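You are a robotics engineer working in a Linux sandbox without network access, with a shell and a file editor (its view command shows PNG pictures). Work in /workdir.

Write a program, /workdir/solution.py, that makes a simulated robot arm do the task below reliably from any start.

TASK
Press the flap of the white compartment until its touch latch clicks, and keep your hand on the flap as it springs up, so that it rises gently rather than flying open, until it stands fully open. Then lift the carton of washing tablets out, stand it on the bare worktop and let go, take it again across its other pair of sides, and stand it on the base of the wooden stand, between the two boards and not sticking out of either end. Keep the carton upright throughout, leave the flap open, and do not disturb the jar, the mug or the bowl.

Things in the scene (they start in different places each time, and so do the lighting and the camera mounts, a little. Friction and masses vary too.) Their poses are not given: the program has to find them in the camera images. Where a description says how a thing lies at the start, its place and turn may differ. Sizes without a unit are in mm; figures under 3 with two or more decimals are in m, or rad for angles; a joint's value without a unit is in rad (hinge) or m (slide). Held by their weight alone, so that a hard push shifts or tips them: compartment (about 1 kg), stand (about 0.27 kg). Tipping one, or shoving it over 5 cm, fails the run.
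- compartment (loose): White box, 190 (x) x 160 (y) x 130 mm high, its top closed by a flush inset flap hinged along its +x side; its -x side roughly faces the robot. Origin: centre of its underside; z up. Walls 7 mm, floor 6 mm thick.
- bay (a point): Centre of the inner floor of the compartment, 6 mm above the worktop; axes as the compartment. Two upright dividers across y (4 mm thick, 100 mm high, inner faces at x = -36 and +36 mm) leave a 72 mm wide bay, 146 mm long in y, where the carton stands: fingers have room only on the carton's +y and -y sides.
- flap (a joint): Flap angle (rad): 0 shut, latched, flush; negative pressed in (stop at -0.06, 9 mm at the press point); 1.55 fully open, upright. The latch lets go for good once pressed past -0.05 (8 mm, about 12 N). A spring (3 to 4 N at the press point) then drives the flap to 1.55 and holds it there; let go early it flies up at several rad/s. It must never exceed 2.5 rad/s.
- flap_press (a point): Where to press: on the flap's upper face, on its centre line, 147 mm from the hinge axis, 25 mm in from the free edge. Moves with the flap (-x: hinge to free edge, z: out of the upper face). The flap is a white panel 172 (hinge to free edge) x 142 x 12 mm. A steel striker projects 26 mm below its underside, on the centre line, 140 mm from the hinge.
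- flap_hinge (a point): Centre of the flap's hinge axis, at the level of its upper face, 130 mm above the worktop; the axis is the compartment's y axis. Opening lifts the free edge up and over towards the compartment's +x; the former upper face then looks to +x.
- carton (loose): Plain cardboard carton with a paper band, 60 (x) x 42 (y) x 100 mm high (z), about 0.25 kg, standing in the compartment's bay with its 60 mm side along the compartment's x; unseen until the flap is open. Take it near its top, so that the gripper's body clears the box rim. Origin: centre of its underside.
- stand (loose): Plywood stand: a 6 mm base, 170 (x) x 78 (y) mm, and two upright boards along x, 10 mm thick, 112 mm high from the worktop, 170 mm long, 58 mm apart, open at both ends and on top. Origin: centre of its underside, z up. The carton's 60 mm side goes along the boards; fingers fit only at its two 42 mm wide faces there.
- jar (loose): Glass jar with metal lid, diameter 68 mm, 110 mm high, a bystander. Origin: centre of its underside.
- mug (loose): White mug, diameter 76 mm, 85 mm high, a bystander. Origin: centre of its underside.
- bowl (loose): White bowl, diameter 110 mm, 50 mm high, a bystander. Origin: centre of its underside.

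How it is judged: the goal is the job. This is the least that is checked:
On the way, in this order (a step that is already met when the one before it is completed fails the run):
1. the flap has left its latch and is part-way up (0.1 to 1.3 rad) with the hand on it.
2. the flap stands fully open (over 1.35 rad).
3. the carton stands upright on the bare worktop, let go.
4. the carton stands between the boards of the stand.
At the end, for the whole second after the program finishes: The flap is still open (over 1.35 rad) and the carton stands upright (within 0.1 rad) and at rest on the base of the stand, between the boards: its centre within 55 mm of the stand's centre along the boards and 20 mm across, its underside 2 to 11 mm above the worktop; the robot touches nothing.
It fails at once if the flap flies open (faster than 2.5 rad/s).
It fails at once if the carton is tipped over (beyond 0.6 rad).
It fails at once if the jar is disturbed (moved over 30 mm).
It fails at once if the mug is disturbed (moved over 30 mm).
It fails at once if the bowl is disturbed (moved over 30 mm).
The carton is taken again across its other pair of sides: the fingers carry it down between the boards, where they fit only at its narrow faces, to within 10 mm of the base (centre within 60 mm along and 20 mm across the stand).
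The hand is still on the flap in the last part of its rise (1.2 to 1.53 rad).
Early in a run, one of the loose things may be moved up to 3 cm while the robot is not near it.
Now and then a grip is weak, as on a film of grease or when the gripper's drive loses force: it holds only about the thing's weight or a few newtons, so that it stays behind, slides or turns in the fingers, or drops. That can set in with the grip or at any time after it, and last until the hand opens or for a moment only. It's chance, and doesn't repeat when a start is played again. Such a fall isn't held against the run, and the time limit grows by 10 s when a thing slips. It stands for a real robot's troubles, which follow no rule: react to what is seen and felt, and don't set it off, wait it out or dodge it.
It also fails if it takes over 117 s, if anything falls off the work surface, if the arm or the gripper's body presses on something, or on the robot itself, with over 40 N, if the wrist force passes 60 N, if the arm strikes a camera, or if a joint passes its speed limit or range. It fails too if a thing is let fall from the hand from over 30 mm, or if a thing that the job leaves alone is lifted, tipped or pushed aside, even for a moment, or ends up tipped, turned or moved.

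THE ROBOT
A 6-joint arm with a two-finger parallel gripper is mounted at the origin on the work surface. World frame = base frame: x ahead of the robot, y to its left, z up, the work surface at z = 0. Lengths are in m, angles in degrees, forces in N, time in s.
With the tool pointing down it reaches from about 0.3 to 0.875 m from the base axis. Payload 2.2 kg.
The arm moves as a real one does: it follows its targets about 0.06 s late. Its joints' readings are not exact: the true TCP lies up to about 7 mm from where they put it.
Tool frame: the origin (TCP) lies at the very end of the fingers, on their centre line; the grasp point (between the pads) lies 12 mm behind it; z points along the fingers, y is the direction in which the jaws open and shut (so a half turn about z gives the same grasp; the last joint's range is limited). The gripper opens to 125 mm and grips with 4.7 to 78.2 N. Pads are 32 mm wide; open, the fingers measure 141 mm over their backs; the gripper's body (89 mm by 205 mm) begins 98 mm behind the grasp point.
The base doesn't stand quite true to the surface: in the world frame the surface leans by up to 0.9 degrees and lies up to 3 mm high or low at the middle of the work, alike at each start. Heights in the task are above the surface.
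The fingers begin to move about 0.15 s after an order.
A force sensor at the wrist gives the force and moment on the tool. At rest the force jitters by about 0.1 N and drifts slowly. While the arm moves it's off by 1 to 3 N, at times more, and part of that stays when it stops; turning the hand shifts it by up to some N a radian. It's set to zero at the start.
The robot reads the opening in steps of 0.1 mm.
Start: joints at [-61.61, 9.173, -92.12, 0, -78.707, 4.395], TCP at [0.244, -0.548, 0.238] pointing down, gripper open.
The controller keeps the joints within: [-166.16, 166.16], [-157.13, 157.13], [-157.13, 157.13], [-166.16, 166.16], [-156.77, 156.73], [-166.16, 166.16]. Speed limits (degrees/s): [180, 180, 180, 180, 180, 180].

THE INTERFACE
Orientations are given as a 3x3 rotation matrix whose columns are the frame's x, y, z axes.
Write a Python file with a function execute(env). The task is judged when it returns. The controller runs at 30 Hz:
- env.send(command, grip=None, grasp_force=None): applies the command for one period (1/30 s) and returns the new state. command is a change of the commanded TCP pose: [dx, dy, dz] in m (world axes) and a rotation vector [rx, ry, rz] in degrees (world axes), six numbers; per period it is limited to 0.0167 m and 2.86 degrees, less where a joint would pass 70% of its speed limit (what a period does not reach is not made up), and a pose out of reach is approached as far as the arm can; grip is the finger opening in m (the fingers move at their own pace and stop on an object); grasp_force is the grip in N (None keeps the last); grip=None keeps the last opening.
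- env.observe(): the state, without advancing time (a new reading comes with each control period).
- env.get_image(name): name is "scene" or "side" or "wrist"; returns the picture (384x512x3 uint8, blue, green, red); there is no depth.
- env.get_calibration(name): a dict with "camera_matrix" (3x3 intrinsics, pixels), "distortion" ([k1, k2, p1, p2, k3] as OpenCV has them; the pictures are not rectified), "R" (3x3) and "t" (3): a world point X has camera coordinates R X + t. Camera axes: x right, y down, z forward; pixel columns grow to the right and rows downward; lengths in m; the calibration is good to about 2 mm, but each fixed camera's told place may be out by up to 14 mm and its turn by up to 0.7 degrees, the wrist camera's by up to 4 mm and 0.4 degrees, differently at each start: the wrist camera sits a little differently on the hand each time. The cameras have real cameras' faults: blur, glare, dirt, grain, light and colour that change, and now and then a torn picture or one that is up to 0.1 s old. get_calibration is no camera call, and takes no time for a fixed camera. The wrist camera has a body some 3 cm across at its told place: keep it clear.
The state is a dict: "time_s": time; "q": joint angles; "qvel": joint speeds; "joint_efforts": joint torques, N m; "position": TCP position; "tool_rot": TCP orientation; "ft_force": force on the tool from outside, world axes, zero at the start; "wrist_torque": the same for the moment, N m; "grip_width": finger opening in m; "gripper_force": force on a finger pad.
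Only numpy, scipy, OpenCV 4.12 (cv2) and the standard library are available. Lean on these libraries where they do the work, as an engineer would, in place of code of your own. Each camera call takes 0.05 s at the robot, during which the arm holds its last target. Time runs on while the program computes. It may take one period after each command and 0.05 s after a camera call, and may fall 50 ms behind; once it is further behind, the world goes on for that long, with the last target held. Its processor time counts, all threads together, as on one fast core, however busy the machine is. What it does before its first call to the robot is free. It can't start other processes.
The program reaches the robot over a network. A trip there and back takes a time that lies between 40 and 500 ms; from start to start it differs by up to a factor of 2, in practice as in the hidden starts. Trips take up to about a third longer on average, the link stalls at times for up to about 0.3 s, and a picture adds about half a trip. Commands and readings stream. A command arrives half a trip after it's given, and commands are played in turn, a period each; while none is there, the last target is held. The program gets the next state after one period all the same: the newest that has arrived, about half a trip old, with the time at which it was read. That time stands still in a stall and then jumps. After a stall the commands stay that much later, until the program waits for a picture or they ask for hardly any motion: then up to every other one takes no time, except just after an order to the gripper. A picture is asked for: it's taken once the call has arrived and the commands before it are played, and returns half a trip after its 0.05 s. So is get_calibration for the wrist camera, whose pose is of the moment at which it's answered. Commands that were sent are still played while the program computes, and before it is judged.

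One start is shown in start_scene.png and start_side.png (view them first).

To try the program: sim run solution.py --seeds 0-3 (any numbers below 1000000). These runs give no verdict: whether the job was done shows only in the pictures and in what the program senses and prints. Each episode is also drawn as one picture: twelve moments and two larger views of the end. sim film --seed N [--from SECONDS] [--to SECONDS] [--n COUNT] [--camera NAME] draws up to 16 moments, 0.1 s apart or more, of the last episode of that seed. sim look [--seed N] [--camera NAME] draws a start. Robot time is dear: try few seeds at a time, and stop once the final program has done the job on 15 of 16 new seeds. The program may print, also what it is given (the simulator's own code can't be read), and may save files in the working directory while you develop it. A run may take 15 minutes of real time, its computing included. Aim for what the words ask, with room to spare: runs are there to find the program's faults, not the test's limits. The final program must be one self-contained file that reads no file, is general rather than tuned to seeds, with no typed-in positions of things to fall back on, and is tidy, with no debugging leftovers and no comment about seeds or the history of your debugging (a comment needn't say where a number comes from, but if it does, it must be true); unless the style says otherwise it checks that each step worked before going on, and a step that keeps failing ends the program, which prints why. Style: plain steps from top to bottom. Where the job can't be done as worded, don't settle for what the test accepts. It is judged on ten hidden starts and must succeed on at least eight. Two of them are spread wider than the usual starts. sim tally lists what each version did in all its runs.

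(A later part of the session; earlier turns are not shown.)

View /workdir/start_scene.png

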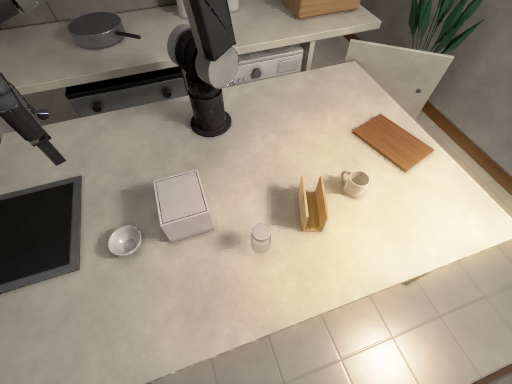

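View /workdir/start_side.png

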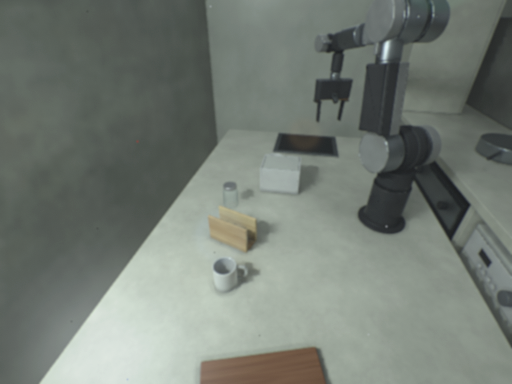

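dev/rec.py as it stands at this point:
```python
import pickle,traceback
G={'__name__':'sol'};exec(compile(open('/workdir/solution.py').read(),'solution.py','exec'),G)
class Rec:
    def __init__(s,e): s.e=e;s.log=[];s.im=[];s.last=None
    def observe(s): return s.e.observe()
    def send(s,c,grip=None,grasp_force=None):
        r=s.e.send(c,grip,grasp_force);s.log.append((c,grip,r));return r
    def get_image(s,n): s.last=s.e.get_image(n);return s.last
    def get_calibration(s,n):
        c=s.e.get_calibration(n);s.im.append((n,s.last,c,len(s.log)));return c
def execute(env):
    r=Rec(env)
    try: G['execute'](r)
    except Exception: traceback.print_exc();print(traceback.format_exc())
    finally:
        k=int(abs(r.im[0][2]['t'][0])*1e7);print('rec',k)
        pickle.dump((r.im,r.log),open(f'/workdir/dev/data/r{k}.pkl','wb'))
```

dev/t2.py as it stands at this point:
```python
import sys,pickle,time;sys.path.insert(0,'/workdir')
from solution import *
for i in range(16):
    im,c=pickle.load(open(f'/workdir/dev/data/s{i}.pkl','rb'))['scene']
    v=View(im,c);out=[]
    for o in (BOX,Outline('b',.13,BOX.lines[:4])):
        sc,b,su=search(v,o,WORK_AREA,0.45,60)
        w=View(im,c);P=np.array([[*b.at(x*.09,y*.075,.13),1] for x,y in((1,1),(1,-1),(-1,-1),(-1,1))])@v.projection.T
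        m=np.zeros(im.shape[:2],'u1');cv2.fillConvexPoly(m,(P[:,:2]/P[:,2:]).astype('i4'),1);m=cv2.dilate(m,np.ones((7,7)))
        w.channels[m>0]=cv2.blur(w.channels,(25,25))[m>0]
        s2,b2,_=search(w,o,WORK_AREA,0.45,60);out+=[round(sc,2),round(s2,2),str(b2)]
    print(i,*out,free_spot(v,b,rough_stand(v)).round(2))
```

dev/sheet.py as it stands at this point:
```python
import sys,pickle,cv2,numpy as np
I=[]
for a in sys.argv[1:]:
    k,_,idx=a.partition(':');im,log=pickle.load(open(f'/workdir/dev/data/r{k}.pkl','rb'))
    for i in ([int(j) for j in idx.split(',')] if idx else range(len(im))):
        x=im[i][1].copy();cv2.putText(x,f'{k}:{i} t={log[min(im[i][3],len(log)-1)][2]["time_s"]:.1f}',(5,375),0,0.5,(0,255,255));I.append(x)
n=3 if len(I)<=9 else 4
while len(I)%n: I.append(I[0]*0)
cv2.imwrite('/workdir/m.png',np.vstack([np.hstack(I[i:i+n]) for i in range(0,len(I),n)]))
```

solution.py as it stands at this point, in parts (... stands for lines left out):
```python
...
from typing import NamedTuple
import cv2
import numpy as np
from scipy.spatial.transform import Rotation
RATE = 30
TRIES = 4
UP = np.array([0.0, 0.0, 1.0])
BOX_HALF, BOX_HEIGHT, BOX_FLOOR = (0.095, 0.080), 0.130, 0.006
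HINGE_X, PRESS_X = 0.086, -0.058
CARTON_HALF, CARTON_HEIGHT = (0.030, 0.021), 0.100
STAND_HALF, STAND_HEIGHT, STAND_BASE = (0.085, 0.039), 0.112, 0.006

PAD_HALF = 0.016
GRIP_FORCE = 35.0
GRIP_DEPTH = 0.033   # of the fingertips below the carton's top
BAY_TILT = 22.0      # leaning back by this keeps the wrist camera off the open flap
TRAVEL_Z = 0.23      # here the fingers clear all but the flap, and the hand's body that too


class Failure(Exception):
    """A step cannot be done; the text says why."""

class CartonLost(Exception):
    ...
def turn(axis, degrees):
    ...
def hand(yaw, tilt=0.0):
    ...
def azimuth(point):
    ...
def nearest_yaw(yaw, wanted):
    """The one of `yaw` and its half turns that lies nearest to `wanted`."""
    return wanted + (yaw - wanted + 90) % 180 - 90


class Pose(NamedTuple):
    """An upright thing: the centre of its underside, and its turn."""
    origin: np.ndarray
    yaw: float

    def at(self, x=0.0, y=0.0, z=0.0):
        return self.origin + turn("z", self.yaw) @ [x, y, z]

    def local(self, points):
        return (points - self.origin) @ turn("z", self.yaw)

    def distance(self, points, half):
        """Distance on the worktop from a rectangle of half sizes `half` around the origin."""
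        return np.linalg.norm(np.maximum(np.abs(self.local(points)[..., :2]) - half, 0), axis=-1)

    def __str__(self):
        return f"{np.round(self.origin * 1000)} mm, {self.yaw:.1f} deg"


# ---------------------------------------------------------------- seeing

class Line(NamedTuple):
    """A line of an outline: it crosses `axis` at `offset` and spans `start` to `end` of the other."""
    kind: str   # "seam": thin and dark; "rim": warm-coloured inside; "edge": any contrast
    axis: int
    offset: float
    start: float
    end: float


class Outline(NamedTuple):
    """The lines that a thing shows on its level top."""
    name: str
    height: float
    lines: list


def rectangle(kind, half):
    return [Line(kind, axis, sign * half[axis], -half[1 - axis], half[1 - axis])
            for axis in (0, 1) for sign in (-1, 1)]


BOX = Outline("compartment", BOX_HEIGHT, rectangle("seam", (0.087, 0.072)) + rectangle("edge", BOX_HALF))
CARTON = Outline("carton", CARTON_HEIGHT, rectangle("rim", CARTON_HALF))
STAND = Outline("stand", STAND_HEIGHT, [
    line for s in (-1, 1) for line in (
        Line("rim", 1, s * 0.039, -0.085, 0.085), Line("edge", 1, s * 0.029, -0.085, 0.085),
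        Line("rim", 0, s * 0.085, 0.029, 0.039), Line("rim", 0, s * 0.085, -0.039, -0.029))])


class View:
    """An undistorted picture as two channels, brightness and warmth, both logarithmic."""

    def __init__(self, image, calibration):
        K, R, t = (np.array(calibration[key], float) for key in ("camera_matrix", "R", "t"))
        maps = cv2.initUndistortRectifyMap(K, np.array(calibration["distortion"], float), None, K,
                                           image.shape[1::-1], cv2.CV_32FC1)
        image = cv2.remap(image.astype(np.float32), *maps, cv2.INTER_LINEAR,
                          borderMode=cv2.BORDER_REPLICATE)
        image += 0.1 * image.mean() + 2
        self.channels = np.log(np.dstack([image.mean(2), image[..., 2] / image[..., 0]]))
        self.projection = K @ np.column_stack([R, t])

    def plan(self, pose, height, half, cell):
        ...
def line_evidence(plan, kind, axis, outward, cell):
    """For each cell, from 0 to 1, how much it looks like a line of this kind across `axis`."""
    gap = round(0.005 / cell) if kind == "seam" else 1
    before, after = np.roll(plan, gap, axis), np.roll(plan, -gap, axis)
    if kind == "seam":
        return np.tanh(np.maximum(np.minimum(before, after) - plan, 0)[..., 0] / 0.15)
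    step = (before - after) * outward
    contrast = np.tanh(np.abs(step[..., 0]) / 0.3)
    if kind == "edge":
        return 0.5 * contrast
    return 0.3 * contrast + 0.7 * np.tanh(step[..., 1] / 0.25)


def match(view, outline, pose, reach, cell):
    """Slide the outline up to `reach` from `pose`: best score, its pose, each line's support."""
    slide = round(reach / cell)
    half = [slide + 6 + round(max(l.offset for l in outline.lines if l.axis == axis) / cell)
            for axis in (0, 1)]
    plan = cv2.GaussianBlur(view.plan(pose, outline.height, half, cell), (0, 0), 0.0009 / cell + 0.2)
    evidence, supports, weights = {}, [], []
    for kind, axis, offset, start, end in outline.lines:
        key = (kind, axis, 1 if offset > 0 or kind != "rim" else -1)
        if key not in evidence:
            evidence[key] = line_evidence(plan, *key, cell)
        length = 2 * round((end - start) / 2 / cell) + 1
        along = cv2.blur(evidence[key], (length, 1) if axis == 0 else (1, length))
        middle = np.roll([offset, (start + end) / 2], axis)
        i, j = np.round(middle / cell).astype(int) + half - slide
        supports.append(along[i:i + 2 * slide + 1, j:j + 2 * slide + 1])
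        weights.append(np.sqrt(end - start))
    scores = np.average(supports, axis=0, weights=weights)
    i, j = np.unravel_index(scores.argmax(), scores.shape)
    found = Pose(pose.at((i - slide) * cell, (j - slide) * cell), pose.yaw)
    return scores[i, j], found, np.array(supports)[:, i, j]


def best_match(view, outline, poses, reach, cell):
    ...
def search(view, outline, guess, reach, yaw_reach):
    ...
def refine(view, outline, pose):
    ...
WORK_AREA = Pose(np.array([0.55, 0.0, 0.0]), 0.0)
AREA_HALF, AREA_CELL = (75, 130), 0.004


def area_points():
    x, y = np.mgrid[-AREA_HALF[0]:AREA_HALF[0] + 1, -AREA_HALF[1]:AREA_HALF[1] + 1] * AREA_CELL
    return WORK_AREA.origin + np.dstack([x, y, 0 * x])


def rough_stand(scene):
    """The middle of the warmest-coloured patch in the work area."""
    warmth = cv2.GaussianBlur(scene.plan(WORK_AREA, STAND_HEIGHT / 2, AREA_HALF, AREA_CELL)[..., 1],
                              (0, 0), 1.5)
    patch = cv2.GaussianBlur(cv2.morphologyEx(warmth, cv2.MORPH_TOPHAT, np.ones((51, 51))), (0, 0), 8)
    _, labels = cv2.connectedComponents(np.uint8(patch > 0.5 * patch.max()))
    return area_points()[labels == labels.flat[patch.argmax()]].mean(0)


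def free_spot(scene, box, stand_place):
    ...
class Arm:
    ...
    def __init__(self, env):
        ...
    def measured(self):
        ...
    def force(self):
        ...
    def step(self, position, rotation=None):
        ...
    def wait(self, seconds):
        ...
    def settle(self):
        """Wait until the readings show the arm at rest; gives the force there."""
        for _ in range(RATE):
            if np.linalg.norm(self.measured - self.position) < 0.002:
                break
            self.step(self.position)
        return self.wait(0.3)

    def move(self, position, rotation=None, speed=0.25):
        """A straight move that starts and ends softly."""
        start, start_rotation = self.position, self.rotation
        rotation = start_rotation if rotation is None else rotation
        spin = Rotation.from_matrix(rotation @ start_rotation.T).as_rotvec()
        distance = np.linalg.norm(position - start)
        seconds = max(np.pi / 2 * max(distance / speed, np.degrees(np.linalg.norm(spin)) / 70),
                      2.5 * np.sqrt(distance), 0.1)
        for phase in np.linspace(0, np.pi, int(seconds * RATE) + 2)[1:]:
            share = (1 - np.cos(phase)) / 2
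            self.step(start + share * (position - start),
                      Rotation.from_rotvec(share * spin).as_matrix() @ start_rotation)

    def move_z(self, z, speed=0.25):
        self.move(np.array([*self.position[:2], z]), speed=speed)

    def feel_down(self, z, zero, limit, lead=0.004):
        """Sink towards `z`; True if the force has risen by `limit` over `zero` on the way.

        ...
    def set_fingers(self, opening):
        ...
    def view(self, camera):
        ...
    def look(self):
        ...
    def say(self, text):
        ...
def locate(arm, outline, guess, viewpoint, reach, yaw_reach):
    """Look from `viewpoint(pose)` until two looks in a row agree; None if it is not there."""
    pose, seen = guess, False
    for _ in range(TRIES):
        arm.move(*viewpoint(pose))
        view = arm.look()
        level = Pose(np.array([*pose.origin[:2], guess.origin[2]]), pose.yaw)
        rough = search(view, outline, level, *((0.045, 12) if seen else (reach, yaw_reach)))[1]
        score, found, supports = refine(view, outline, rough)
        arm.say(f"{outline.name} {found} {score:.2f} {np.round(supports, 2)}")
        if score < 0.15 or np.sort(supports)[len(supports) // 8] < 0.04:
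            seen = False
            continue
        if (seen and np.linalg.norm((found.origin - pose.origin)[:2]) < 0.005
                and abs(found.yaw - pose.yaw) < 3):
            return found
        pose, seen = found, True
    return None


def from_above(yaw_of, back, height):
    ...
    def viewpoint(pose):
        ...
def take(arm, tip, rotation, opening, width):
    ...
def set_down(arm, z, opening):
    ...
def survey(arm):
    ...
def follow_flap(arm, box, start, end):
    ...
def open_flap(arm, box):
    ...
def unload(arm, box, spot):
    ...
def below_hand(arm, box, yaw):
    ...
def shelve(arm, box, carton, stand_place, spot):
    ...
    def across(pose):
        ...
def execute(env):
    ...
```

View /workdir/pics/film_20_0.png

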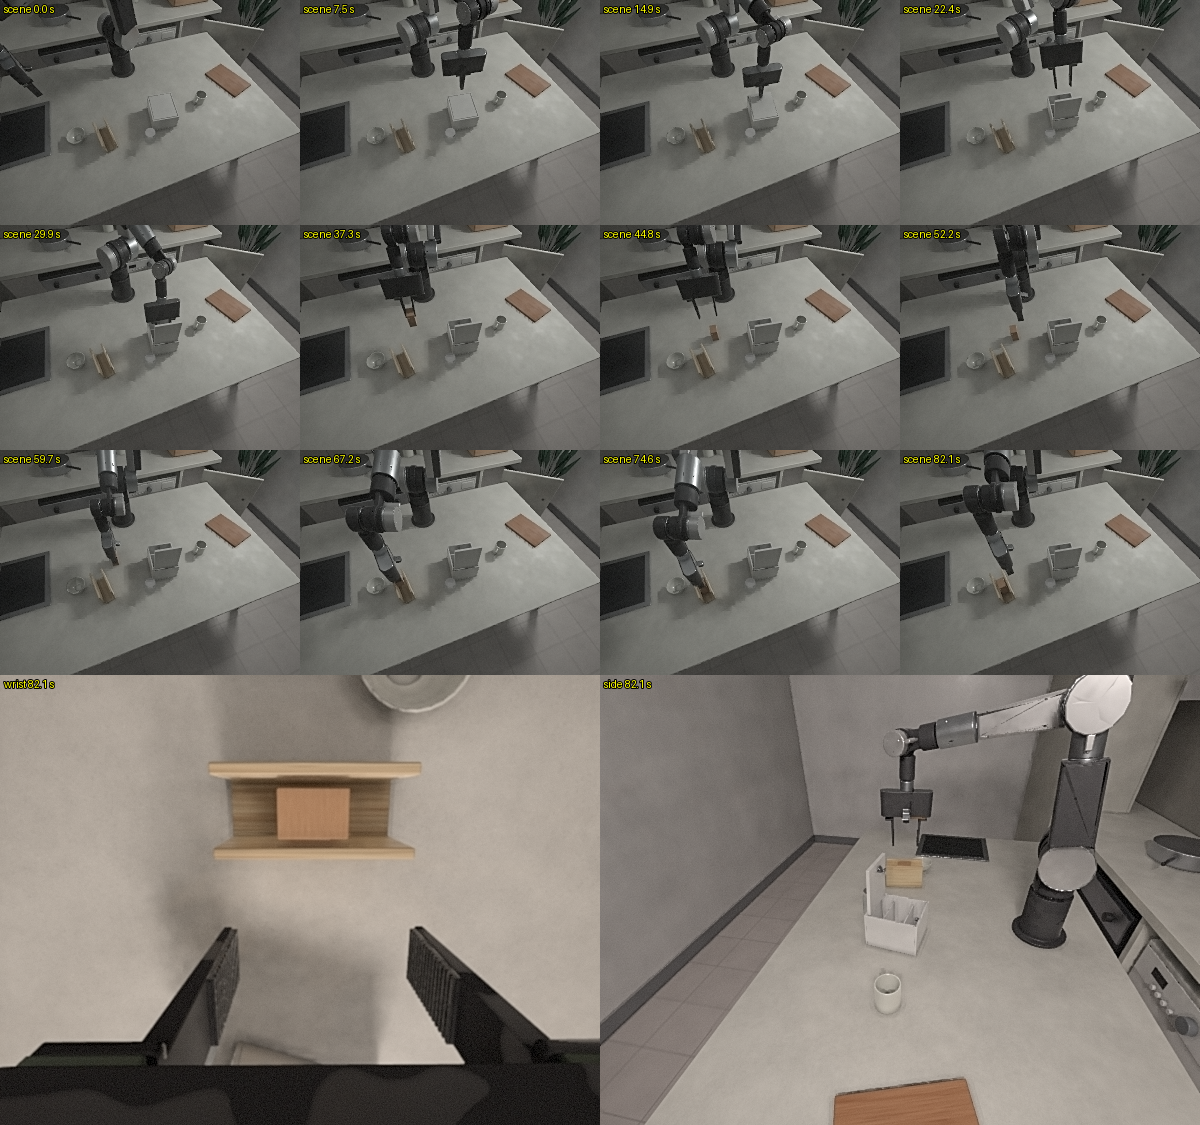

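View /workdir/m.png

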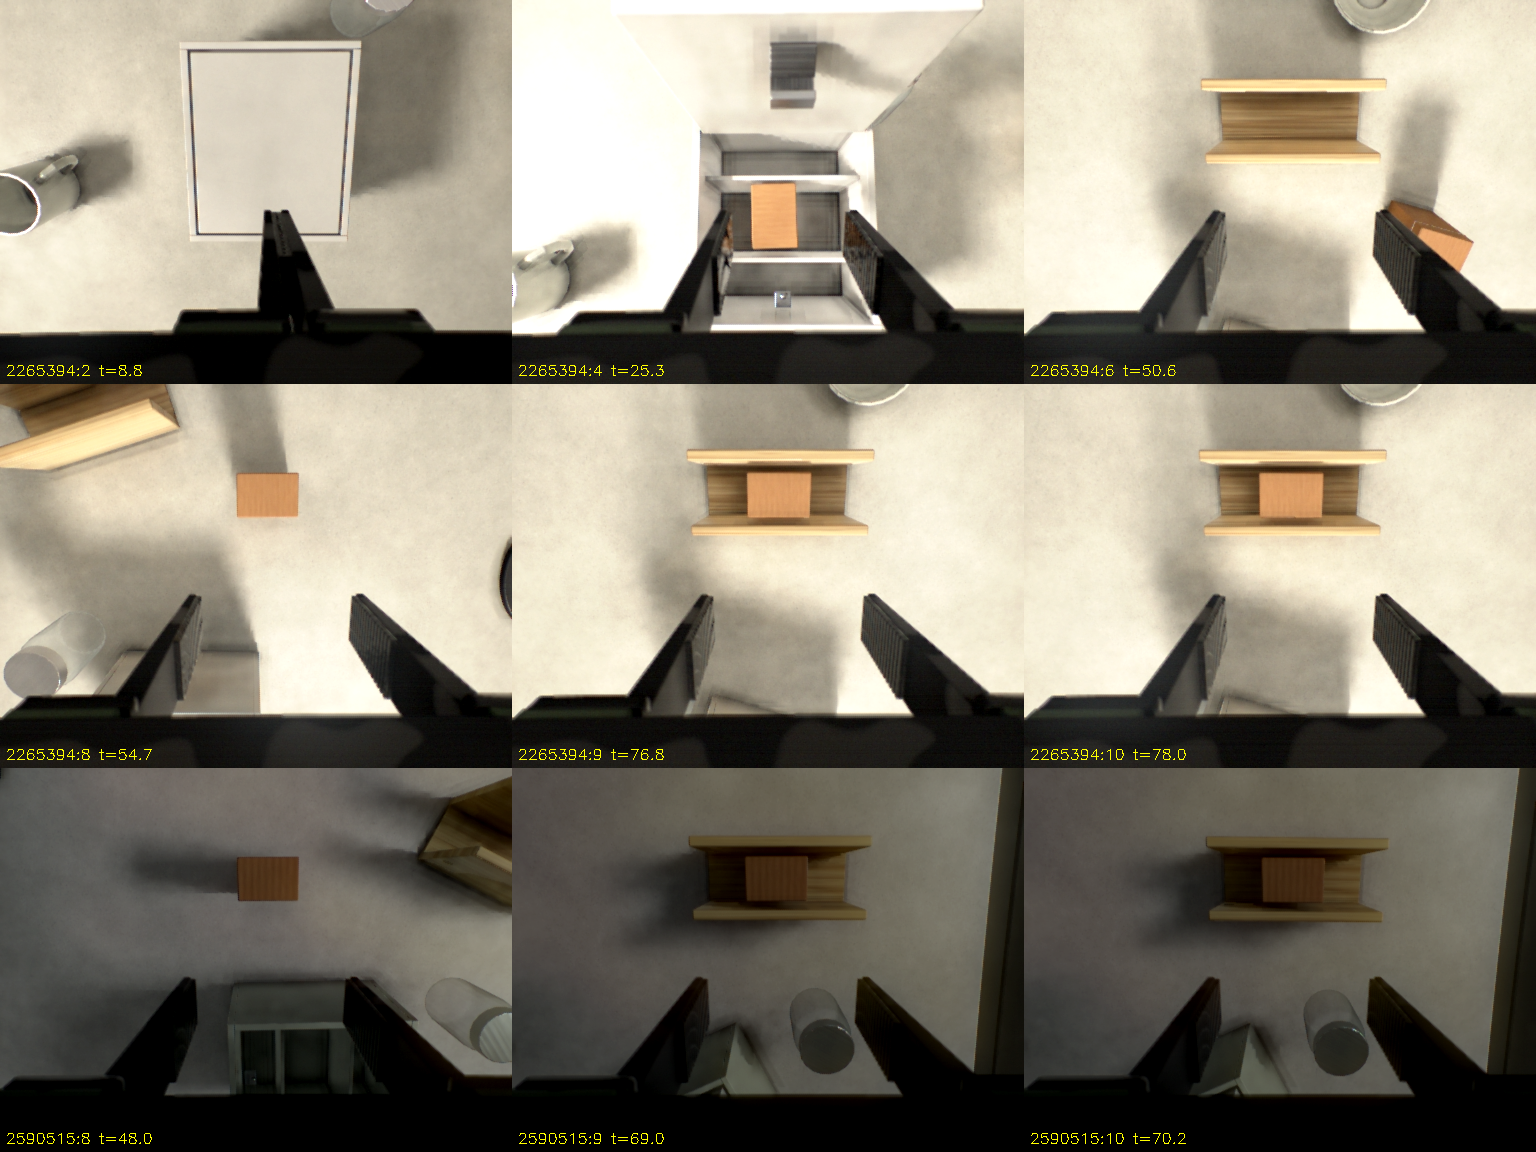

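```bash
cd /workdir; python3 - <<'E'
s=open('solution.py').read()
def rep(a,b):
    global s
    assert s.count(a)==1,a
    s=s.replace(a,b)
rep(' + rectangle("edge", BOX_HALF))',')')
rep('''    kind: str   # "seam": thin and dark; "rim": warm-coloured inside; "edge": any contrast''',
'''    kind: str   # "seam": thin and dark; "edge": any contrast; "wood", "card": that colour inside''')
rep('rectangle("rim", CARTON_HALF)','rectangle("card", CARTON_HALF)')
s=s.replace('Line("rim"','Line("wood"')
rep('''    """An undistorted picture as two channels, brightness and warmth, both logarithmic."""''',
'''    """An undistorted picture as logarithms of brightness, red over blue and red over green."""''')
rep('''        self.channels = np.log(np.dstack([image.mean(2), image[..., 2] / image[..., 0]]))''',
'''        blue, green, red = cv2.split(image)
        self.channels = np.log(np.dstack([image.mean(2), red / blue, red / green]))''')
rep('''    return 0.3 * contrast + 0.7 * np.tanh(step[..., 1] / 0.25)''','''    colour = step[..., 1] / 0.25 if kind == "wood" else step[..., 2] / 0.12
    return 0.3 * contrast + 0.7 * np.tanh(colour)''')
rep('''1 if offset > 0 or kind != "rim" else -1)''','''1 if kind in ("seam", "edge") else np.sign(offset))''')
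rep('''def rough_stand(scene):''','''def rough_boxes(scene):
    """The most box-like pose in each of four sectors in front of the robot, the best first."""
    sectors = [Pose(turn("z", a) @ [0.56, 0, 0], a / 2) for a in (-39, -13, 13, 39)]
    matches = [search(scene, BOX, sector, 0.18, 57) for sector in sectors]
    return [pose for _, pose, _ in sorted(matches, key=lambda m: -m[0])]


def rough_stand(scene):''')
rep('''score < 0.15 or np.sort(supports)[len(supports) // 8] < 0.04:''','''score < outline.least_score or np.sort(supports)[len(supports) // 8] < 0.2 * score:''')
rep('''    height: float
    lines: list''','''    height: float
    least_score: float
    lines: list''')
rep('BOX_HEIGHT, rectangle','BOX_HEIGHT, 0.3, rectangle');rep('CARTON_HEIGHT, rectangle','CARTON_HEIGHT, 0.2, rectangle');rep('STAND_HEIGHT, [','STAND_HEIGHT, 0.1, [')
rep('def move(self, position, rotation=None, speed=0.25)','def move(self, position, rotation=None, speed=0.35)')
rep('def move_z(self, z, speed=0.25)','def move_z(self, z, speed=0.35)')
s=s[:s.index('def take(')]+'''def take(arm, tip, rotation, opening, width, clear_z):
    """Come down on the carton, feeling below `clear_z`; True if it is then held by its `width`."""
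    arm.opening = opening
    arm.move(np.array([*tip[:2], clear_z + 0.03]), rotation)
    arm.set_fingers(opening)
    arm.move_z(clear_z)
    if arm.feel_down(tip[2], arm.settle(), 6, lead=0.007):
        arm.say("the fingers met something on the way down")
        return False
    arm.settle()
    reached = arm.set_fingers(0.0)
    arm.say(f"grip {reached:.4f} {arm.force.round(1)} {arm.state['gripper_force']:.1f}")
    if abs(reached - width) > 0.005:
        arm.say(f"the fingers shut on {reached * 1000:.0f} mm, not on {width * 1000:.0f} mm")
        arm.set_fingers(opening)
        return False
    arm.held_width = width
    return True


def set_down(arm, z):
    """Stand the carton down, which is expected with the TCP at `z`, and let go.

    Feeling starts early, as a carton that has slid in the fingers hangs lower.
    """
    arm.view("wrist")
    arm.move_z(z + GRIP_DEPTH + 0.005, CARRY_SPEED)
    zero = arm.settle()
    if not arm.feel_down(z + 0.008, zero, 4, lead=0.006):
        arm.feel_down(z - 0.014, zero, 3, lead=0.003)
    arm.say(f"down {(arm.measured[2] - z) * 1000:.1f}")
    arm.held_width = None
    arm.move_z(arm.measured[2])
    arm.wait(0.2)
    arm.set_fingers(WIDE_OPENING)


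def below_hand(arm, box, yaw):
    """An upright carton's pose on the worktop under the fingers."""
    return Pose(np.array([*arm.measured[:2], box.origin[2]]), yaw)


# ---------------------------------------------------------------- the steps of the job

def find_compartment(arm, scene):
    """Check the scene camera's candidates with the wrist camera until one is the compartment."""
    arm.opening = 0.0
    for guess in rough_boxes(scene):
        box = locate(arm, BOX, guess, from_above(lambda pose: pose.yaw, 0.035, 0.24), 0.07, 15)
        if box is not None:
            return box
    raise Failure("the compartment is not found")


def follow_flap(arm, box, start, end):
    """Lead the fingertips' edge along the flap's arc; gives the mean force on the way.

    The edge creeps towards the hinge, so that friction holds the compartment down.
    """
    forces = []
    for angle in np.linspace(start, end, int((end - start) / FLAP_SPEED * RATE)):
        radius = HINGE_X - PRESS_X + PAD_HALF - 0.010 * angle
        arm.step(box.at(HINGE_X + PAD_HALF - radius * np.cos(angle), 0,
                        BOX_HEIGHT + radius * np.sin(angle)))
        forces.append(arm.force)
    return np.mean(forces, axis=0)


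def open_flap(arm, box):
    """Press the flap and let it rise against the shut fingers; gives the pose with felt height."""
    arm.move(box.at(PRESS_X, 0, BOX_HEIGHT + 0.015), hand(box.yaw))
    zero = arm.settle()
    if not arm.feel_down(box.origin[2] + BOX_HEIGHT - 0.025, zero, 2.5, lead=0.003):
        raise Failure("the flap is not felt where it was seen")
    top = arm.measured[2]
    arm.say(f"touch {top - BOX_HEIGHT:.4f}")
    box = Pose(np.array([*box.origin[:2], top - BOX_HEIGHT]), box.yaw)

    for push in (15, 21, 27):
        arm.feel_down(top - 0.022, zero, push, lead=0.004)
        arm.say(f"pressed {(arm.wait(0.3) - zero).round(1)} {arm.measured[2] - top:.4f}")
        arm.move_z(top, speed=0.03)
        follow_flap(arm, box, 0.0, 0.2)
        spring = arm.settle() - zero
        arm.say(f"spring {spring.round(1)}")
        if spring[2] > 1.3:
            break
        arm.say("the latch has not let go")
        arm.move(box.at(PRESS_X, 0, BOX_HEIGHT + 0.002), speed=0.05)
    else:
        raise Failure("the latch does not let go")

    follow_flap(arm, box, 0.2, 1.35)
    last_push = follow_flap(arm, box, 1.35, 1.55)
    follow_flap(arm, box, 1.55, 1.72)
    arm.say(f"last push {(last_push - arm.settle()).round(1)}")
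    arm.move(box.at(HINGE_X + 0.04, 0, 0.33))
    arm.move(box.at(-0.02, 0, 0.33))
    return box


def unload(arm, box, spot):
    """Lift the carton out of the bay and stand it on `spot`; gives where it should now stand."""
    above_bay = box.at(-0.015, 0, 0.20), hand(box.yaw, LEAN)
    dropped = None
    for _ in range(TRIES):
        arm.opening = BAY_OPENING
        carton = locate(arm, CARTON, Pose(box.at(z=BOX_FLOOR), box.yaw), lambda _: above_bay, 0.045, 18)
        if carton is None and dropped is not None:
            return dropped
        if carton is None:
            raise Failure("the carton is not seen standing in the bay")
        x, y, _ = box.local(carton.origin)
        tip = box.at(x + 0.006, y, BOX_FLOOR + CARTON_HEIGHT - GRIP_DEPTH)
        try:
            if take(arm, tip, hand(carton.yaw, LEAN), BAY_OPENING, 2 * CARTON_HALF[1],
                    tip[2] + GRIP_DEPTH + 0.014):
                arm.view("wrist")
                arm.move_z(tip[2] + 0.13, CARRY_SPEED)
                arm.move(Pose(tip, box.yaw).at(-0.015, 0, 0.16), speed=CARRY_SPEED)
                x, y, _ = box.local(spot)
                z = box.local(arm.position)[2]
                arm.move(box.at(min(x, -0.01), y, z), speed=CARRY_SPEED)
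                arm.move(box.at(x, y, z), speed=CARRY_SPEED)
                set_down(arm, tip[2] - BOX_FLOOR)
                return below_hand(arm, box, carton.yaw)
        except CartonLost:
            arm.say("the carton slipped out of the fingers")
            dropped = below_hand(arm, box, carton.yaw)
            if box.distance(dropped.origin, BOX_HALF) > 0.03:
                return dropped
        arm.move_z(max(arm.position[2], above_bay[0][2]))
    raise Failure("the carton cannot be lifted out of the bay")


def shelve(arm, box, carton, stand_place, spot):
    """Take the carton by its narrow faces and stand it between the boards."""
    side = np.sign(box.local(stand_place)[1])

    def across(pose):
        """The hand's yaw with the jaws along the thing's x, the camera away from the flap."""
        return nearest_yaw(pose.yaw + 90, azimuth(pose.origin) + 65 * side)

    stand = Pose(np.array([*stand_place[:2], box.origin[2]]), azimuth(stand_place))
    grip_z = box.origin[2] + CARTON_HEIGHT - GRIP_DEPTH
    carry_z = grip_z + STAND_HEIGHT + 0.04
    for _ in range(TRIES):
        arm.opening = WIDE_OPENING
        arm.move_z(max(arm.position[2], TRAVEL_Z))
        stand = locate(arm, STAND, stand, from_above(across, 0.06, TRAVEL_Z), 0.08, 90)
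        if stand is None:
            raise Failure("the stand is not found")
        carton = locate(arm, CARTON, carton, from_above(across, 0.07, TRAVEL_Z), 0.08, 90)
        if carton is None:
            raise Failure("the carton is not seen standing upright")

        # A carton that has dropped next to the compartment is first moved, leaning away from the flap.
        cramped = box.distance(carton.origin, BOX_HALF) < 0.055
        tip = np.array([*carton.origin[:2], grip_z])
        try:
            if not take(arm, tip, hand(across(carton), -LEAN * cramped), WIDE_OPENING,
                        2 * CARTON_HALF[0], grip_z + GRIP_DEPTH + (0.04 if cramped else 0.016)):
                continue
            arm.view("wrist")
            arm.move_z(carry_z, CARRY_SPEED)
            if not cramped:
                arm.move(np.array([*stand.origin[:2], carry_z]), hand(across(stand)), CARRY_SPEED)
                if not arm.feel_down(grip_z + STAND_HEIGHT - 0.015, arm.settle(), 4, lead=0.006):
                    set_down(arm, grip_z + STAND_BASE)
                    arm.move_z(TRAVEL_Z)
                    carton = below_hand(arm, box, stand.yaw)
                    if stands_in(arm, stand, from_above(across, 0.07, TRAVEL_Z)):
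                        return
                    continue
                arm.say("the carton met a board; it goes back on the worktop")
                arm.move_z(carry_z, CARRY_SPEED)
            arm.move(np.array([*spot[:2], carry_z]), speed=CARRY_SPEED)
            set_down(arm, grip_z)
        except CartonLost:
            arm.say("the carton slipped out of the fingers")
        carton = below_hand(arm, box, carton.yaw)
    raise Failure("the carton cannot be brought into the stand")


def stands_in(arm, stand, viewpoint):
    """Whether the carton is seen upright between the boards, well inside their ends."""
    carton = locate(arm, CARTON, Pose(stand.at(z=STAND_BASE), stand.yaw), viewpoint, 0.03, 12)
    return carton is not None and stand.distance(carton.origin, (0.04, 0.012)) == 0


def execute(env):
    arm = Arm(env)
    try:
        scene = arm.view("scene")
        box = find_compartment(arm, scene)
        stand_place = rough_stand(scene)
        spot = free_spot(scene, box, stand_place)
        arm.say(f"{box} {stand_place.round(3)} {spot.round(3)}")
        box = open_flap(arm, box)
        carton = unload(arm, box, spot)
        shelve(arm, box, carton, stand_place, spot)
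        arm.say("done: the flap is open and the carton stands in the stand")
    except Failure as failure:
        arm.say(f"stopped: {failure}")
'''
rep('BAY_TILT = 22.0      #','BAY_OPENING, WIDE_OPENING = 0.072, 0.095\nCARRY_SPEED = 0.15\nFLAP_SPEED = 0.45    # rad/s\nLEAN = 22.0          #')
open('solution.py','w').write(s)
E
cat > dev/t3.py <<'E'
import sys,pickle,time;sys.path.insert(0,'/workdir')
from solution import *
for i in range(16):
    v=View(*pickle.load(open(f'/workdir/dev/data/s{i}.pkl','rb'))['scene']);t=time.process_time()
    B=rough_boxes(v);print(i,B[0],[round(float(match(v,BOX,b,0.003,0.003)[0]),2) for b in B],round(time.process_time()-t,2))
for k,idx,p in ((2265394,(9,10),Pose(np.array([.572,-.258,0]),10)),(2590515,(9,10,11),Pose(np.array([.671,.14,0]),-3)),(2265394,(7,8),Pose(np.array([.39,-.15,0]),10)),(2265394,(3,4),Pose(np.array([.53,.14,0]),-7)),(2265394,(5,6),Pose(np.array([.572,-.258,0]),10)),(2590515,(5,6),Pose(np.array([.671,.14,0]),-3))):
    im,log=pickle.load(open(f'/workdir/dev/data/r{k}.pkl','rb'))
    for i in idx:
        v=View(*im[i][1:3]);s,q,su=refine(v,CARTON,search(v,CARTON,p,.08,90)[1]);print(k,i,round(s,2),q,su.round(2))
E
python3 dev/t3.py
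```

```text
0 [ 559. -261.    0.] mm, -16.5 deg [0.6, 0.55, 0.16, 0.09] 1.3
1 [523. 135.   0.] mm, -8.5 deg [0.63, 0.21, 0.17, 0.17] 1.32
2 [469. 319.   0.] mm, 10.5 deg [0.42, 0.19, 0.16, 0.14] 1.47
3 [ 562. -164.    0.] mm, 23.5 deg [0.54, 0.37, 0.22, 0.2] 2.31
4 [497. 240.   0.] mm, 0.5 deg [0.63, 0.61, 0.15, 0.11] 1.68
5 [ 487. -314.    0.] mm, -19.5 deg [0.69, 0.26, 0.26, 0.14] 1.8
6 [ 515. -198.    0.] mm, -18.5 deg [0.75, 0.68, 0.18, 0.16] 1.48
7 [515. 205.   0.] mm, 15.5 deg [0.62, 0.58, 0.15, 0.14] 1.56
8 [498. 163.   0.] mm, -7.5 deg [0.36, 0.28, 0.17, 0.14] 1.23
9 [ 452. -228.    0.] mm, 4.5 deg [0.66, 0.56, 0.24, 0.12] 1.44
10 [522. 315.   0.] mm, 7.5 deg [0.47, 0.25, 0.11, 0.11] 1.16
11 [521. 169.   0.] mm, -35.5 deg [0.51, 0.49, 0.17, 0.15] 1.2
12 [ 610. -113.    0.] mm, 11.5 deg [0.67, 0.26, 0.24, 0.2] 1.31
13 [ 469. -172.    0.] mm, 4.5 deg [0.36, 0.33, 0.23, 0.16] 1.17
14 [ 513. -145.    0.] mm, 2.5 deg [0.66, 0.23, 0.23, 0.2] 1.44
15 [509. 289.   0.] mm, -23.5 deg [0.32, 0.29, 0.13, 0.12] 0.98
2265394 9 0.36 [ 528. -264.   -6.] mm, 100.2 deg [ 0.61  0.42 -0.    0.47]
2265394 10 0.36 [ 528. -264.   -8.] mm, 100.2 deg [ 0.58  0.43 -0.    0.48]
2590515 9 0.61 [617. 144. -18.] mm, -91.6 deg [0.86 0.51 0.47 0.64]
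2590515 10 0.63 [617. 143. -18.] mm, -91.6 deg [0.85 0.6  0.47 0.65]
2590515 11 0.54 [624. 142. -18.] mm, -92.2 deg [0.91 0.72 0.59 0.05]
2265394 7 0.65 [ 392. -149.   -4.] mm, -6.0 deg [0.68 0.65 0.65 0.62]
2265394 8 0.65 [ 392. -149.   -2.] mm, -6.0 deg [0.68 0.68 0.63 0.63]
2265394 3 0.63 [532. 139.  12.] mm, -6.4 deg [0.58 0.73 0.6  0.61]
2265394 4 0.64 [532. 139.  12.] mm, -6.8 deg [0.56 0.72 0.6  0.66]
2265394 5 0.39 [ 532. -263.   18.] mm, -79.2 deg [0.43 0.72 0.44 0.03]
2265394 6 0.39 [ 530. -264.    0.] mm, -80.4 deg [0.43 0.75 0.45 0.  ]
2590515 5 0.38 [713. 136.  -2.] mm, -91.4 deg [0.91 0.38 0.01 0.31]
2590515 6 0.38 [714. 138.  -4.] mm, 87.8 deg [0.35 0.89 0.34 0.02]
```

```bash
cd /workdir; python3 - <<'E'
s=open('solution.py').read()
def rep(a,b):
    global s
    assert s.count(a)==1,a
    s=s.replace(a,b)
rep('scores = np.average(supports, axis=0, weights=weights)','scores = 0.6 * np.average(supports, axis=0, weights=weights) + 0.4 * np.min(supports, axis=0)')
rep('from_above(across, 0.07, TRAVEL_Z), 0.08, 90)','from_above(across, 0.07, TRAVEL_Z), 0.08, 45)')
rep('BOX_HEIGHT, 0.3,','BOX_HEIGHT, 0.25,');rep('CARTON_HEIGHT, 0.2,','CARTON_HEIGHT, 0.15,');rep('STAND_HEIGHT, 0.1,','STAND_HEIGHT, 0.08,')
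open('solution.py','w').write(s)
E
sed -i 's/p,.08,90/p,.08,45/' dev/t3.py; python3 dev/t3.py; sim run dev/rec.py --seeds 2-5
```

```text
0 [ 559. -261.    0.] mm, -16.5 deg [0.56, 0.43, 0.1, 0.06] 1.54
1 [523. 135.   0.] mm, -8.5 deg [0.48, 0.14, 0.11, 0.1] 1.54
2 [472. 320.   0.] mm, 10.5 deg [0.37, 0.11, 0.1, 0.08] 1.36
3 [ 562. -164.    0.] mm, 23.5 deg [0.42, 0.26, 0.13, 0.12] 1.35
4 [498. 240.   0.] mm, -1.5 deg [0.57, 0.56, 0.09, 0.07] 1.31
5 [ 487. -314.    0.] mm, -19.5 deg [0.61, 0.16, 0.16, 0.09] 1.22
6 [ 515. -198.    0.] mm, -18.5 deg [0.7, 0.63, 0.11, 0.1] 0.87
7 [517. 204.   0.] mm, 16.5 deg [0.56, 0.52, 0.09, 0.08] 0.99
8 [498. 163.   0.] mm, -7.5 deg [0.22, 0.21, 0.1, 0.08] 1.41
9 [ 452. -228.    0.] mm, 4.5 deg [0.61, 0.47, 0.14, 0.08] 1.0
10 [522. 314.   0.] mm, 4.5 deg [0.41, 0.16, 0.07, 0.07] 0.88
11 [521. 169.   0.] mm, -35.5 deg [0.41, 0.34, 0.1, 0.09] 0.83
12 [ 610. -113.    0.] mm, 11.5 deg [0.6, 0.16, 0.15, 0.14] 0.93
13 [ 470. -174.    0.] mm, 1.5 deg [0.26, 0.25, 0.14, 0.1] 0.95
14 [ 513. -145.    0.] mm, 2.5 deg [0.53, 0.14, 0.14, 0.12] 0.95
15 [510. 289.   0.] mm, -22.5 deg [0.24, 0.22, 0.08, 0.08] 0.89
2265394 9 0.29 [ 573. -258.   18.] mm, 9.6 deg [0.33 0.35 0.3  0.27]
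2265394 10 0.28 [ 573. -259.   18.] mm, 8.8 deg [0.31 0.39 0.4  0.21]
2590515 9 0.21 [634. 119.  -6.] mm, -47.0 deg [0.2  0.2  0.26 0.21]
2590515 10 0.2 [622. 109. -18.] mm, -24.8 deg [0.3  0.18 0.15 0.3 ]
2590515 11 0.22 [635. 121. -18.] mm, -48.8 deg [0.2  0.28 0.27 0.2 ]
2265394 7 0.64 [ 392. -149.   -4.] mm, -6.0 deg [0.68 0.65 0.65 0.62]
2265394 8 0.65 [ 392. -149.   -4.] mm, -5.6 deg [0.67 0.68 0.64 0.63]
2265394 3 0.61 [532. 139.  12.] mm, -5.8 deg [0.59 0.73 0.6  0.61]
2265394 4 0.61 [532. 139.  14.] mm, -6.0 deg [0.59 0.72 0.58 0.64]
2265394 5 0.2 [ 537. -273.  -12.] mm, 9.6 deg [0.53 0.03 0.7  0.02]
2265394 6 0.25 [ 544. -270.   18.] mm, 9.8 deg [0.53 0.01 0.76 0.28]
2590515 5 0.19 [635. 161.  -4.] mm, -31.0 deg [0.29 0.16 0.18 0.23]
2590515 6 0.21 [638. 164.   4.] mm, -35.2 deg [0.2  0.21 0.2  0.25]
seed 2: stopped at 117.01 s: out of time (117.01 s, 1.26 s of it while the program computed)
  peaks (forces smoothed over 0.04 s; joint_speed as a share of its limit): {'wrist_N': 24.3, 'joint_speed': 0.37}
  printed:
      6.7 s: compartment [462. 311. -12.] mm, 11.1 deg 0.82 [0.67 0.97 0.99 1.  ]
      8.5 s: compartment [463. 311. -10.] mm, 9.7 deg 0.80 [0.69 0.95 0.89 0.95]
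      8.5 s: [463. 311. -10.] mm, 9.7 deg [ 0.644 -0.177  0.   ] [ 0.434 -0.028  0.   ]
     11.9 s: touch -0.0081
     13.7 s: pressed [-6.6 -3.8 22.7] -0.0101
     15.5 s: spring [-0.9  0.7  3.2]
     19.5 s: last push [1.1 0.6 2.7]
     23.7 s: carton [465. 313.  14.] mm, 10.3 deg 0.63 [0.64 0.61 0.59 0.73]
     24.9 s: carton [465. 313.  14.] mm, 10.7 deg 0.62 [0.61 0.6  0.62 0.69]
     31.0 s: grip 0.0418 [-0.3  0.2 -0.1] 34.9
     43.2 s: down 3.8
     49.7 s: stand [ 645. -161.   -4.] mm, -17.4 deg 0.34 [0.47 0.39 0.36 0.39 0.31 0.29 0.42 0.38]
     51.7 s: stand [ 644. -162.   -2.] mm, -17.4 deg 0.33 [0.5  0.41 0.32 0.36 0.34 0.27 0.4  0.35]
     54.7 s: carton [430. -26.  -8.] mm, 10.7 deg 0.65 [0.75 0.69 0.6  0.71]
     56.5 s: carton [430. -26.  -4.] mm, 10.7 deg 0.66 [0.77 0.65 0.62 0.73]
     62.7 s: grip 0.0598 [ 0.5  0.1 -0.4] 35.0
     77.1 s: down 1.8
     81.4 s: carton [ 643. -164.   22.] mm, -18.0 deg 0.31 [0.19 0.32 0.78 0.2 ]
     83.0 s: carton [ 613. -156.   10.] mm, -17.2 deg 0.26 [0.56 0.04 0.8  0.21]
     84.4 s: carton [ 643. -165.   22.] mm, -17.0 deg 0.25 [0.11 0.23 0.89 0.1 ]
     85.7 s: carton [ 613. -157.   10.] mm, -18.2 deg 0.27 [0.57 0.04 0.79 0.25]
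     87.4 s: stand [ 645. -160.   -6.] mm, -17.4 deg 0.38 [0.44 0.43 0.39 0.37 0.36 0.36 0.43 0.41]
     89.3 s: stand [ 645. -161.   -6.] mm, -17.4 deg 0.37 [0.44 0.42 0.37 0.38 0.35 0.34 0.42 0.4 ]
     91.1 s: carton [ 707. -159.   -8.] mm, -15.4 deg 0.19 [0.25 0.14 0.13 0.4 ]
     93.4 s: carton [ 700. -178.    6.] mm, -21.6 deg 0.27 [0.35 0.16 0.48 0.39]
     95.1 s: carton [ 697. -181.  -10.] mm, -10.0 deg 0.23 [0.23 0.26 0.29 0.21]
     96.9 s: carton [ 695. -181.  -20.] mm, -9.2 deg 0.24 [0.2  0.31 0.41 0.19]
     99.5 s: the fingers met something on the way down
    102.7 s: stand [ 645. -161.   -6.] mm, -17.4 deg 0.38 [0.43 0.42 0.41 0.39 0.38 0.34 0.46 0.39]
    104.2 s: stand [ 645. -161.   -6.] mm, -17.4 deg 0.38 [0.46 0.42 0.42 0.39 0.38 0.35 0.45 0.41]
    106.3 s: carton [ 692. -185.  -38.] mm, -19.8 deg 0.28 [0.34 0.46 0.6  0.12]
    108.1 s: carton [ 691. -183.  -16.] mm, -18.0 deg 0.25 [0.06 0.52 0.89 0.05]
    109.4 s: carton [ 691. -184.  -14.] mm, -16.0 deg 0.25 [0.06 0.51 0.86 0.07]
    111.1 s: carton [ 694. -186.  -38.] mm, -18.2 deg 0.27 [0.33 0.34 0.7  0.11]
    113.9 s: the fingers met something on the way down
    rec 2143961
seed 3: ran (88.21 s, 0.89 s of it while the program computed)
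  peaks (forces smoothed over 0.04 s; joint_speed as a share of its limit): {'wrist_N': 21.01, 'joint_speed': 0.39}
  printed:
      4.3 s: compartment [ 555. -257.   -2.] mm, -16.5 deg 0.82 [0.68 0.99 0.99 1.  ]
      5.8 s: compartment [ 555. -257.   -2.] mm, -16.9 deg 0.83 [0.69 0.99 1.   1.  ]
      5.8 s: [ 555. -257.   -2.] mm, -16.9 deg [0.597 0.321 0.   ] [ 0.55  -0.044  0.   ]
      8.8 s: touch -0.0006
     10.2 s: pressed [-5.6  3.6 20. ] -0.0096
     11.9 s: spring [-0.4  0.   3. ]
     16.0 s: last push [ 0.9 -0.4  2.4]
     19.7 s: carton [ 551. -258.   17.] mm, -18.3 deg 0.64 [0.72 0.58 0.7  0.72]
     20.8 s: carton [ 550. -258.   19.] mm, -18.1 deg 0.60 [0.56 0.58 0.69 0.67]
     25.7 s: grip 0.0419 [ 0.1 -0.  -0.9] 34.7
     35.9 s: down -3.9
     42.2 s: stand [588. 310. -11.] mm, -12.1 deg 0.24 [0.39 0.11 0.43 0.34 0.37 0.32 0.47 0.46]
     44.6 s: stand [587. 311. -11.] mm, -12.3 deg 0.24 [0.48 0.08 0.5  0.45 0.38 0.27 0.51 0.5 ]
     47.5 s: carton [548. -43.  -7.] mm, -17.9 deg 0.75 [0.81 0.84 0.71 0.77]
     48.7 s: carton [547. -42.  -5.] mm, -18.3 deg 0.75 [0.83 0.84 0.69 0.78]
     53.9 s: grip 0.0598 [-0.2 -0.   0.4] 35.0
     68.2 s: down -5.5
     72.2 s: carton [560. 327.  13.] mm, 0.1 deg 0.25 [0.67 0.05 0.29 0.5 ]
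     73.7 s: carton [554. 331.  13.] mm, 6.9 deg 0.27 [0.63 0.13 0.29 0.39]
     75.0 s: carton [542. 335.  -1.] mm, 24.5 deg 0.26 [0.36 0.22 0.36 0.23]
     76.5 s: carton [537. 338.  -9.] mm, 29.3 deg 0.27 [0.31 0.23 0.46 0.21]
     78.6 s: stand [587. 312. -13.] mm, -12.3 deg 0.31 [0.64 0.2  0.54 0.42 0.41 0.24 0.45 0.43]
     79.8 s: stand [589. 314.  -9.] mm, -12.3 deg 0.30 [0.6  0.21 0.54 0.4  0.32 0.27 0.4  0.47]
     81.3 s: carton [633. 314. -17.] mm, -62.9 deg 0.26 [0.24 0.34 0.25 0.31]
     83.7 s: carton [645. 308.  -9.] mm, -70.5 deg 0.34 [0.43 0.38 0.46 0.28]
     85.3 s: carton [652. 306. -19.] mm, -77.9 deg 0.35 [0.35 0.41 0.35 0.35]
     86.7 s: carton [650. 305. -19.] mm, -90.1 deg 0.38 [0.31 0.55 0.4  0.46]
     86.7 s: stopped: the carton is not seen standing upright
    rec 2168025
seed 4: ran (82.89 s, 0.76 s of it while the program computed)
  peaks (forces smoothed over 0.04 s; joint_speed as a share of its limit): {'wrist_N': 22.28, 'joint_speed': 0.4}
  printed:
      6.3 s: compartment [506. 240. -12.] mm, 2.9 deg 0.63 [0.5  0.87 0.77 0.71]
      7.9 s: compartment [505. 239. -10.] mm, -1.5 deg 0.54 [0.49 0.67 0.56 0.59]
      9.3 s: compartment [506. 241. -12.] mm, -0.9 deg 0.69 [0.6  0.85 0.72 0.8 ]
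      9.3 s: [506. 241. -12.] mm, -0.9 deg [ 0.654 -0.226  0.   ] [ 0.414 -0.116  0.   ]
     12.1 s: touch -0.0071
     13.6 s: pressed [-6.3 -2.6 21.3] -0.0097
     15.3 s: spring [-0.7  0.1  3.5]
     19.2 s: last push [1.4 0.7 2.3]
     23.1 s: carton [507. 249.   5.] mm, 0.7 deg 0.56 [0.73 0.48 0.61 0.62]
     24.2 s: carton [507. 249.   5.] mm, 0.9 deg 0.55 [0.76 0.48 0.62 0.56]
     29.8 s: grip 0.0419 [ 0.1 -0.2 -0.8] 34.7
     41.8 s: down 4.0
     48.0 s: stand [ 671. -219.   -7.] mm, -12.1 deg 0.36 [0.5  0.38 0.39 0.39 0.32 0.32 0.46 0.43]
     49.8 s: stand [ 671. -219.   -7.] mm, -12.1 deg 0.36 [0.51 0.38 0.37 0.38 0.33 0.31 0.42 0.46]
     52.6 s: carton [ 409. -117.  -11.] mm, 0.3 deg 0.68 [0.77 0.77 0.62 0.72]
     54.0 s: carton [ 409. -117.   -9.] mm, 0.7 deg 0.70 [0.78 0.79 0.64 0.76]
     60.5 s: grip 0.0598 [-0.9 -0.1  1.3] 35.0
     73.9 s: down 1.3
     77.9 s: carton [ 676. -217.   15.] mm, -23.5 deg 0.17 [0.18 0.16 0.11 0.37]
     79.5 s: carton [ 672. -223.   17.] mm, -11.3 deg 0.21 [0.22 0.26 0.66 0.07]
     81.4 s: carton [ 672. -224.   17.] mm, -12.9 deg 0.22 [0.23 0.3  0.68 0.06]
     81.4 s: done: the flap is open and the carton stands in the stand
    rec 2318059
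seed 5: ran (90.39 s, 1.12 s of it while the program computed)
  peaks (forces smoothed over 0.04 s; joint_speed as a share of its limit): {'wrist_N': 21.73, 'joint_speed': 0.42}
  printed:
      4.3 s: compartment [ 490. -303.   -6.] mm, -19.5 deg 0.81 [0.64 0.99 0.99 1.  ]
      6.0 s: compartment [ 490. -304.   -6.] mm, -19.5 deg 0.82 [0.68 0.99 0.99 1.  ]
      6.0 s: [ 490. -304.   -6.] mm, -19.5 deg [0.663 0.201 0.   ] [ 0.498 -0.092  0.   ]
      8.7 s: touch -0.0003
     10.1 s: pressed [-4.5  4.6 20.8] -0.0094
     11.9 s: spring [-0.3 -0.3  3.4]
     15.8 s: last push [ 1.2 -0.5  2.3]
     19.7 s: carton [ 493. -301.   24.] mm, -19.9 deg 0.64 [0.74 0.6  0.74 0.63]
     20.8 s: carton [ 493. -301.   24.] mm, -20.3 deg 0.63 [0.65 0.61 0.7  0.64]
     26.3 s: grip 0.0419 [-0.1 -0.6 -1.4] 34.8
     37.1 s: down -3.6
     43.4 s: stand [613. 225. -16.] mm, -18.9 deg 0.27 [0.25 0.2  0.43 0.38 0.32 0.36 0.54 0.3 ]
     45.8 s: stand [615. 222. -12.] mm, -17.9 deg 0.29 [0.65 0.08 0.53 0.67 0.46 0.39 0.5  0.48]
     48.7 s: carton [494. -86.  -8.] mm, -20.1 deg 0.74 [0.79 0.8  0.69 0.79]
     50.1 s: carton [494. -85.  -4.] mm, -20.1 deg 0.76 [0.76 0.83 0.74 0.76]
     56.1 s: grip 0.0598 [-0.6 -0.7  0.5] 35.0
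     70.4 s: down -4.3
     74.4 s: carton [639. 226.   8.] mm, -35.5 deg 0.25 [0.07 0.76 0.21 0.48]
     76.0 s: carton [646. 226.   6.] mm, -36.5 deg 0.26 [0.08 0.8  0.26 0.44]
     77.5 s: carton [652. 219. -20.] mm, -23.3 deg 0.28 [0.05 0.57 0.23 0.86]
     78.5 s: carton [652. 219. -24.] mm, -22.5 deg 0.29 [0.04 0.58 0.22 0.89]
     80.3 s: stand [615. 222. -12.] mm, -17.5 deg 0.36 [0.67 0.22 0.54 0.62 0.49 0.39 0.47 0.53]
     81.6 s: stand [615. 222. -12.] mm, -17.5 deg 0.36 [0.66 0.21 0.57 0.61 0.49 0.39 0.5  0.52]
     83.2 s: carton [565. 244. -12.] mm, 25.5 deg 0.26 [0.29 0.21 0.32 0.33]
     85.4 s: carton [557. 248. -18.] mm, 11.1 deg 0.39 [0.38 0.37 0.45 0.39]
     87.2 s: carton [559. 247. -14.] mm, -3.5 deg 0.44 [0.49 0.49 0.37 0.58]
     88.9 s: carton [561. 245. -16.] mm, -10.1 deg 0.56 [0.61 0.7  0.5  0.6 ]
     88.9 s: stopped: the carton is not seen standing upright
    rec 2241542
seed 2 drawn, picture: /workdir/pics/film_24_2.png
seed 3 drawn, picture: /workdir/pics/film_24_3.png
seed 4 drawn, picture: /workdir/pics/film_24_4.png
seed 5 drawn, picture: /workdir/pics/film_24_5.png
4 run
```

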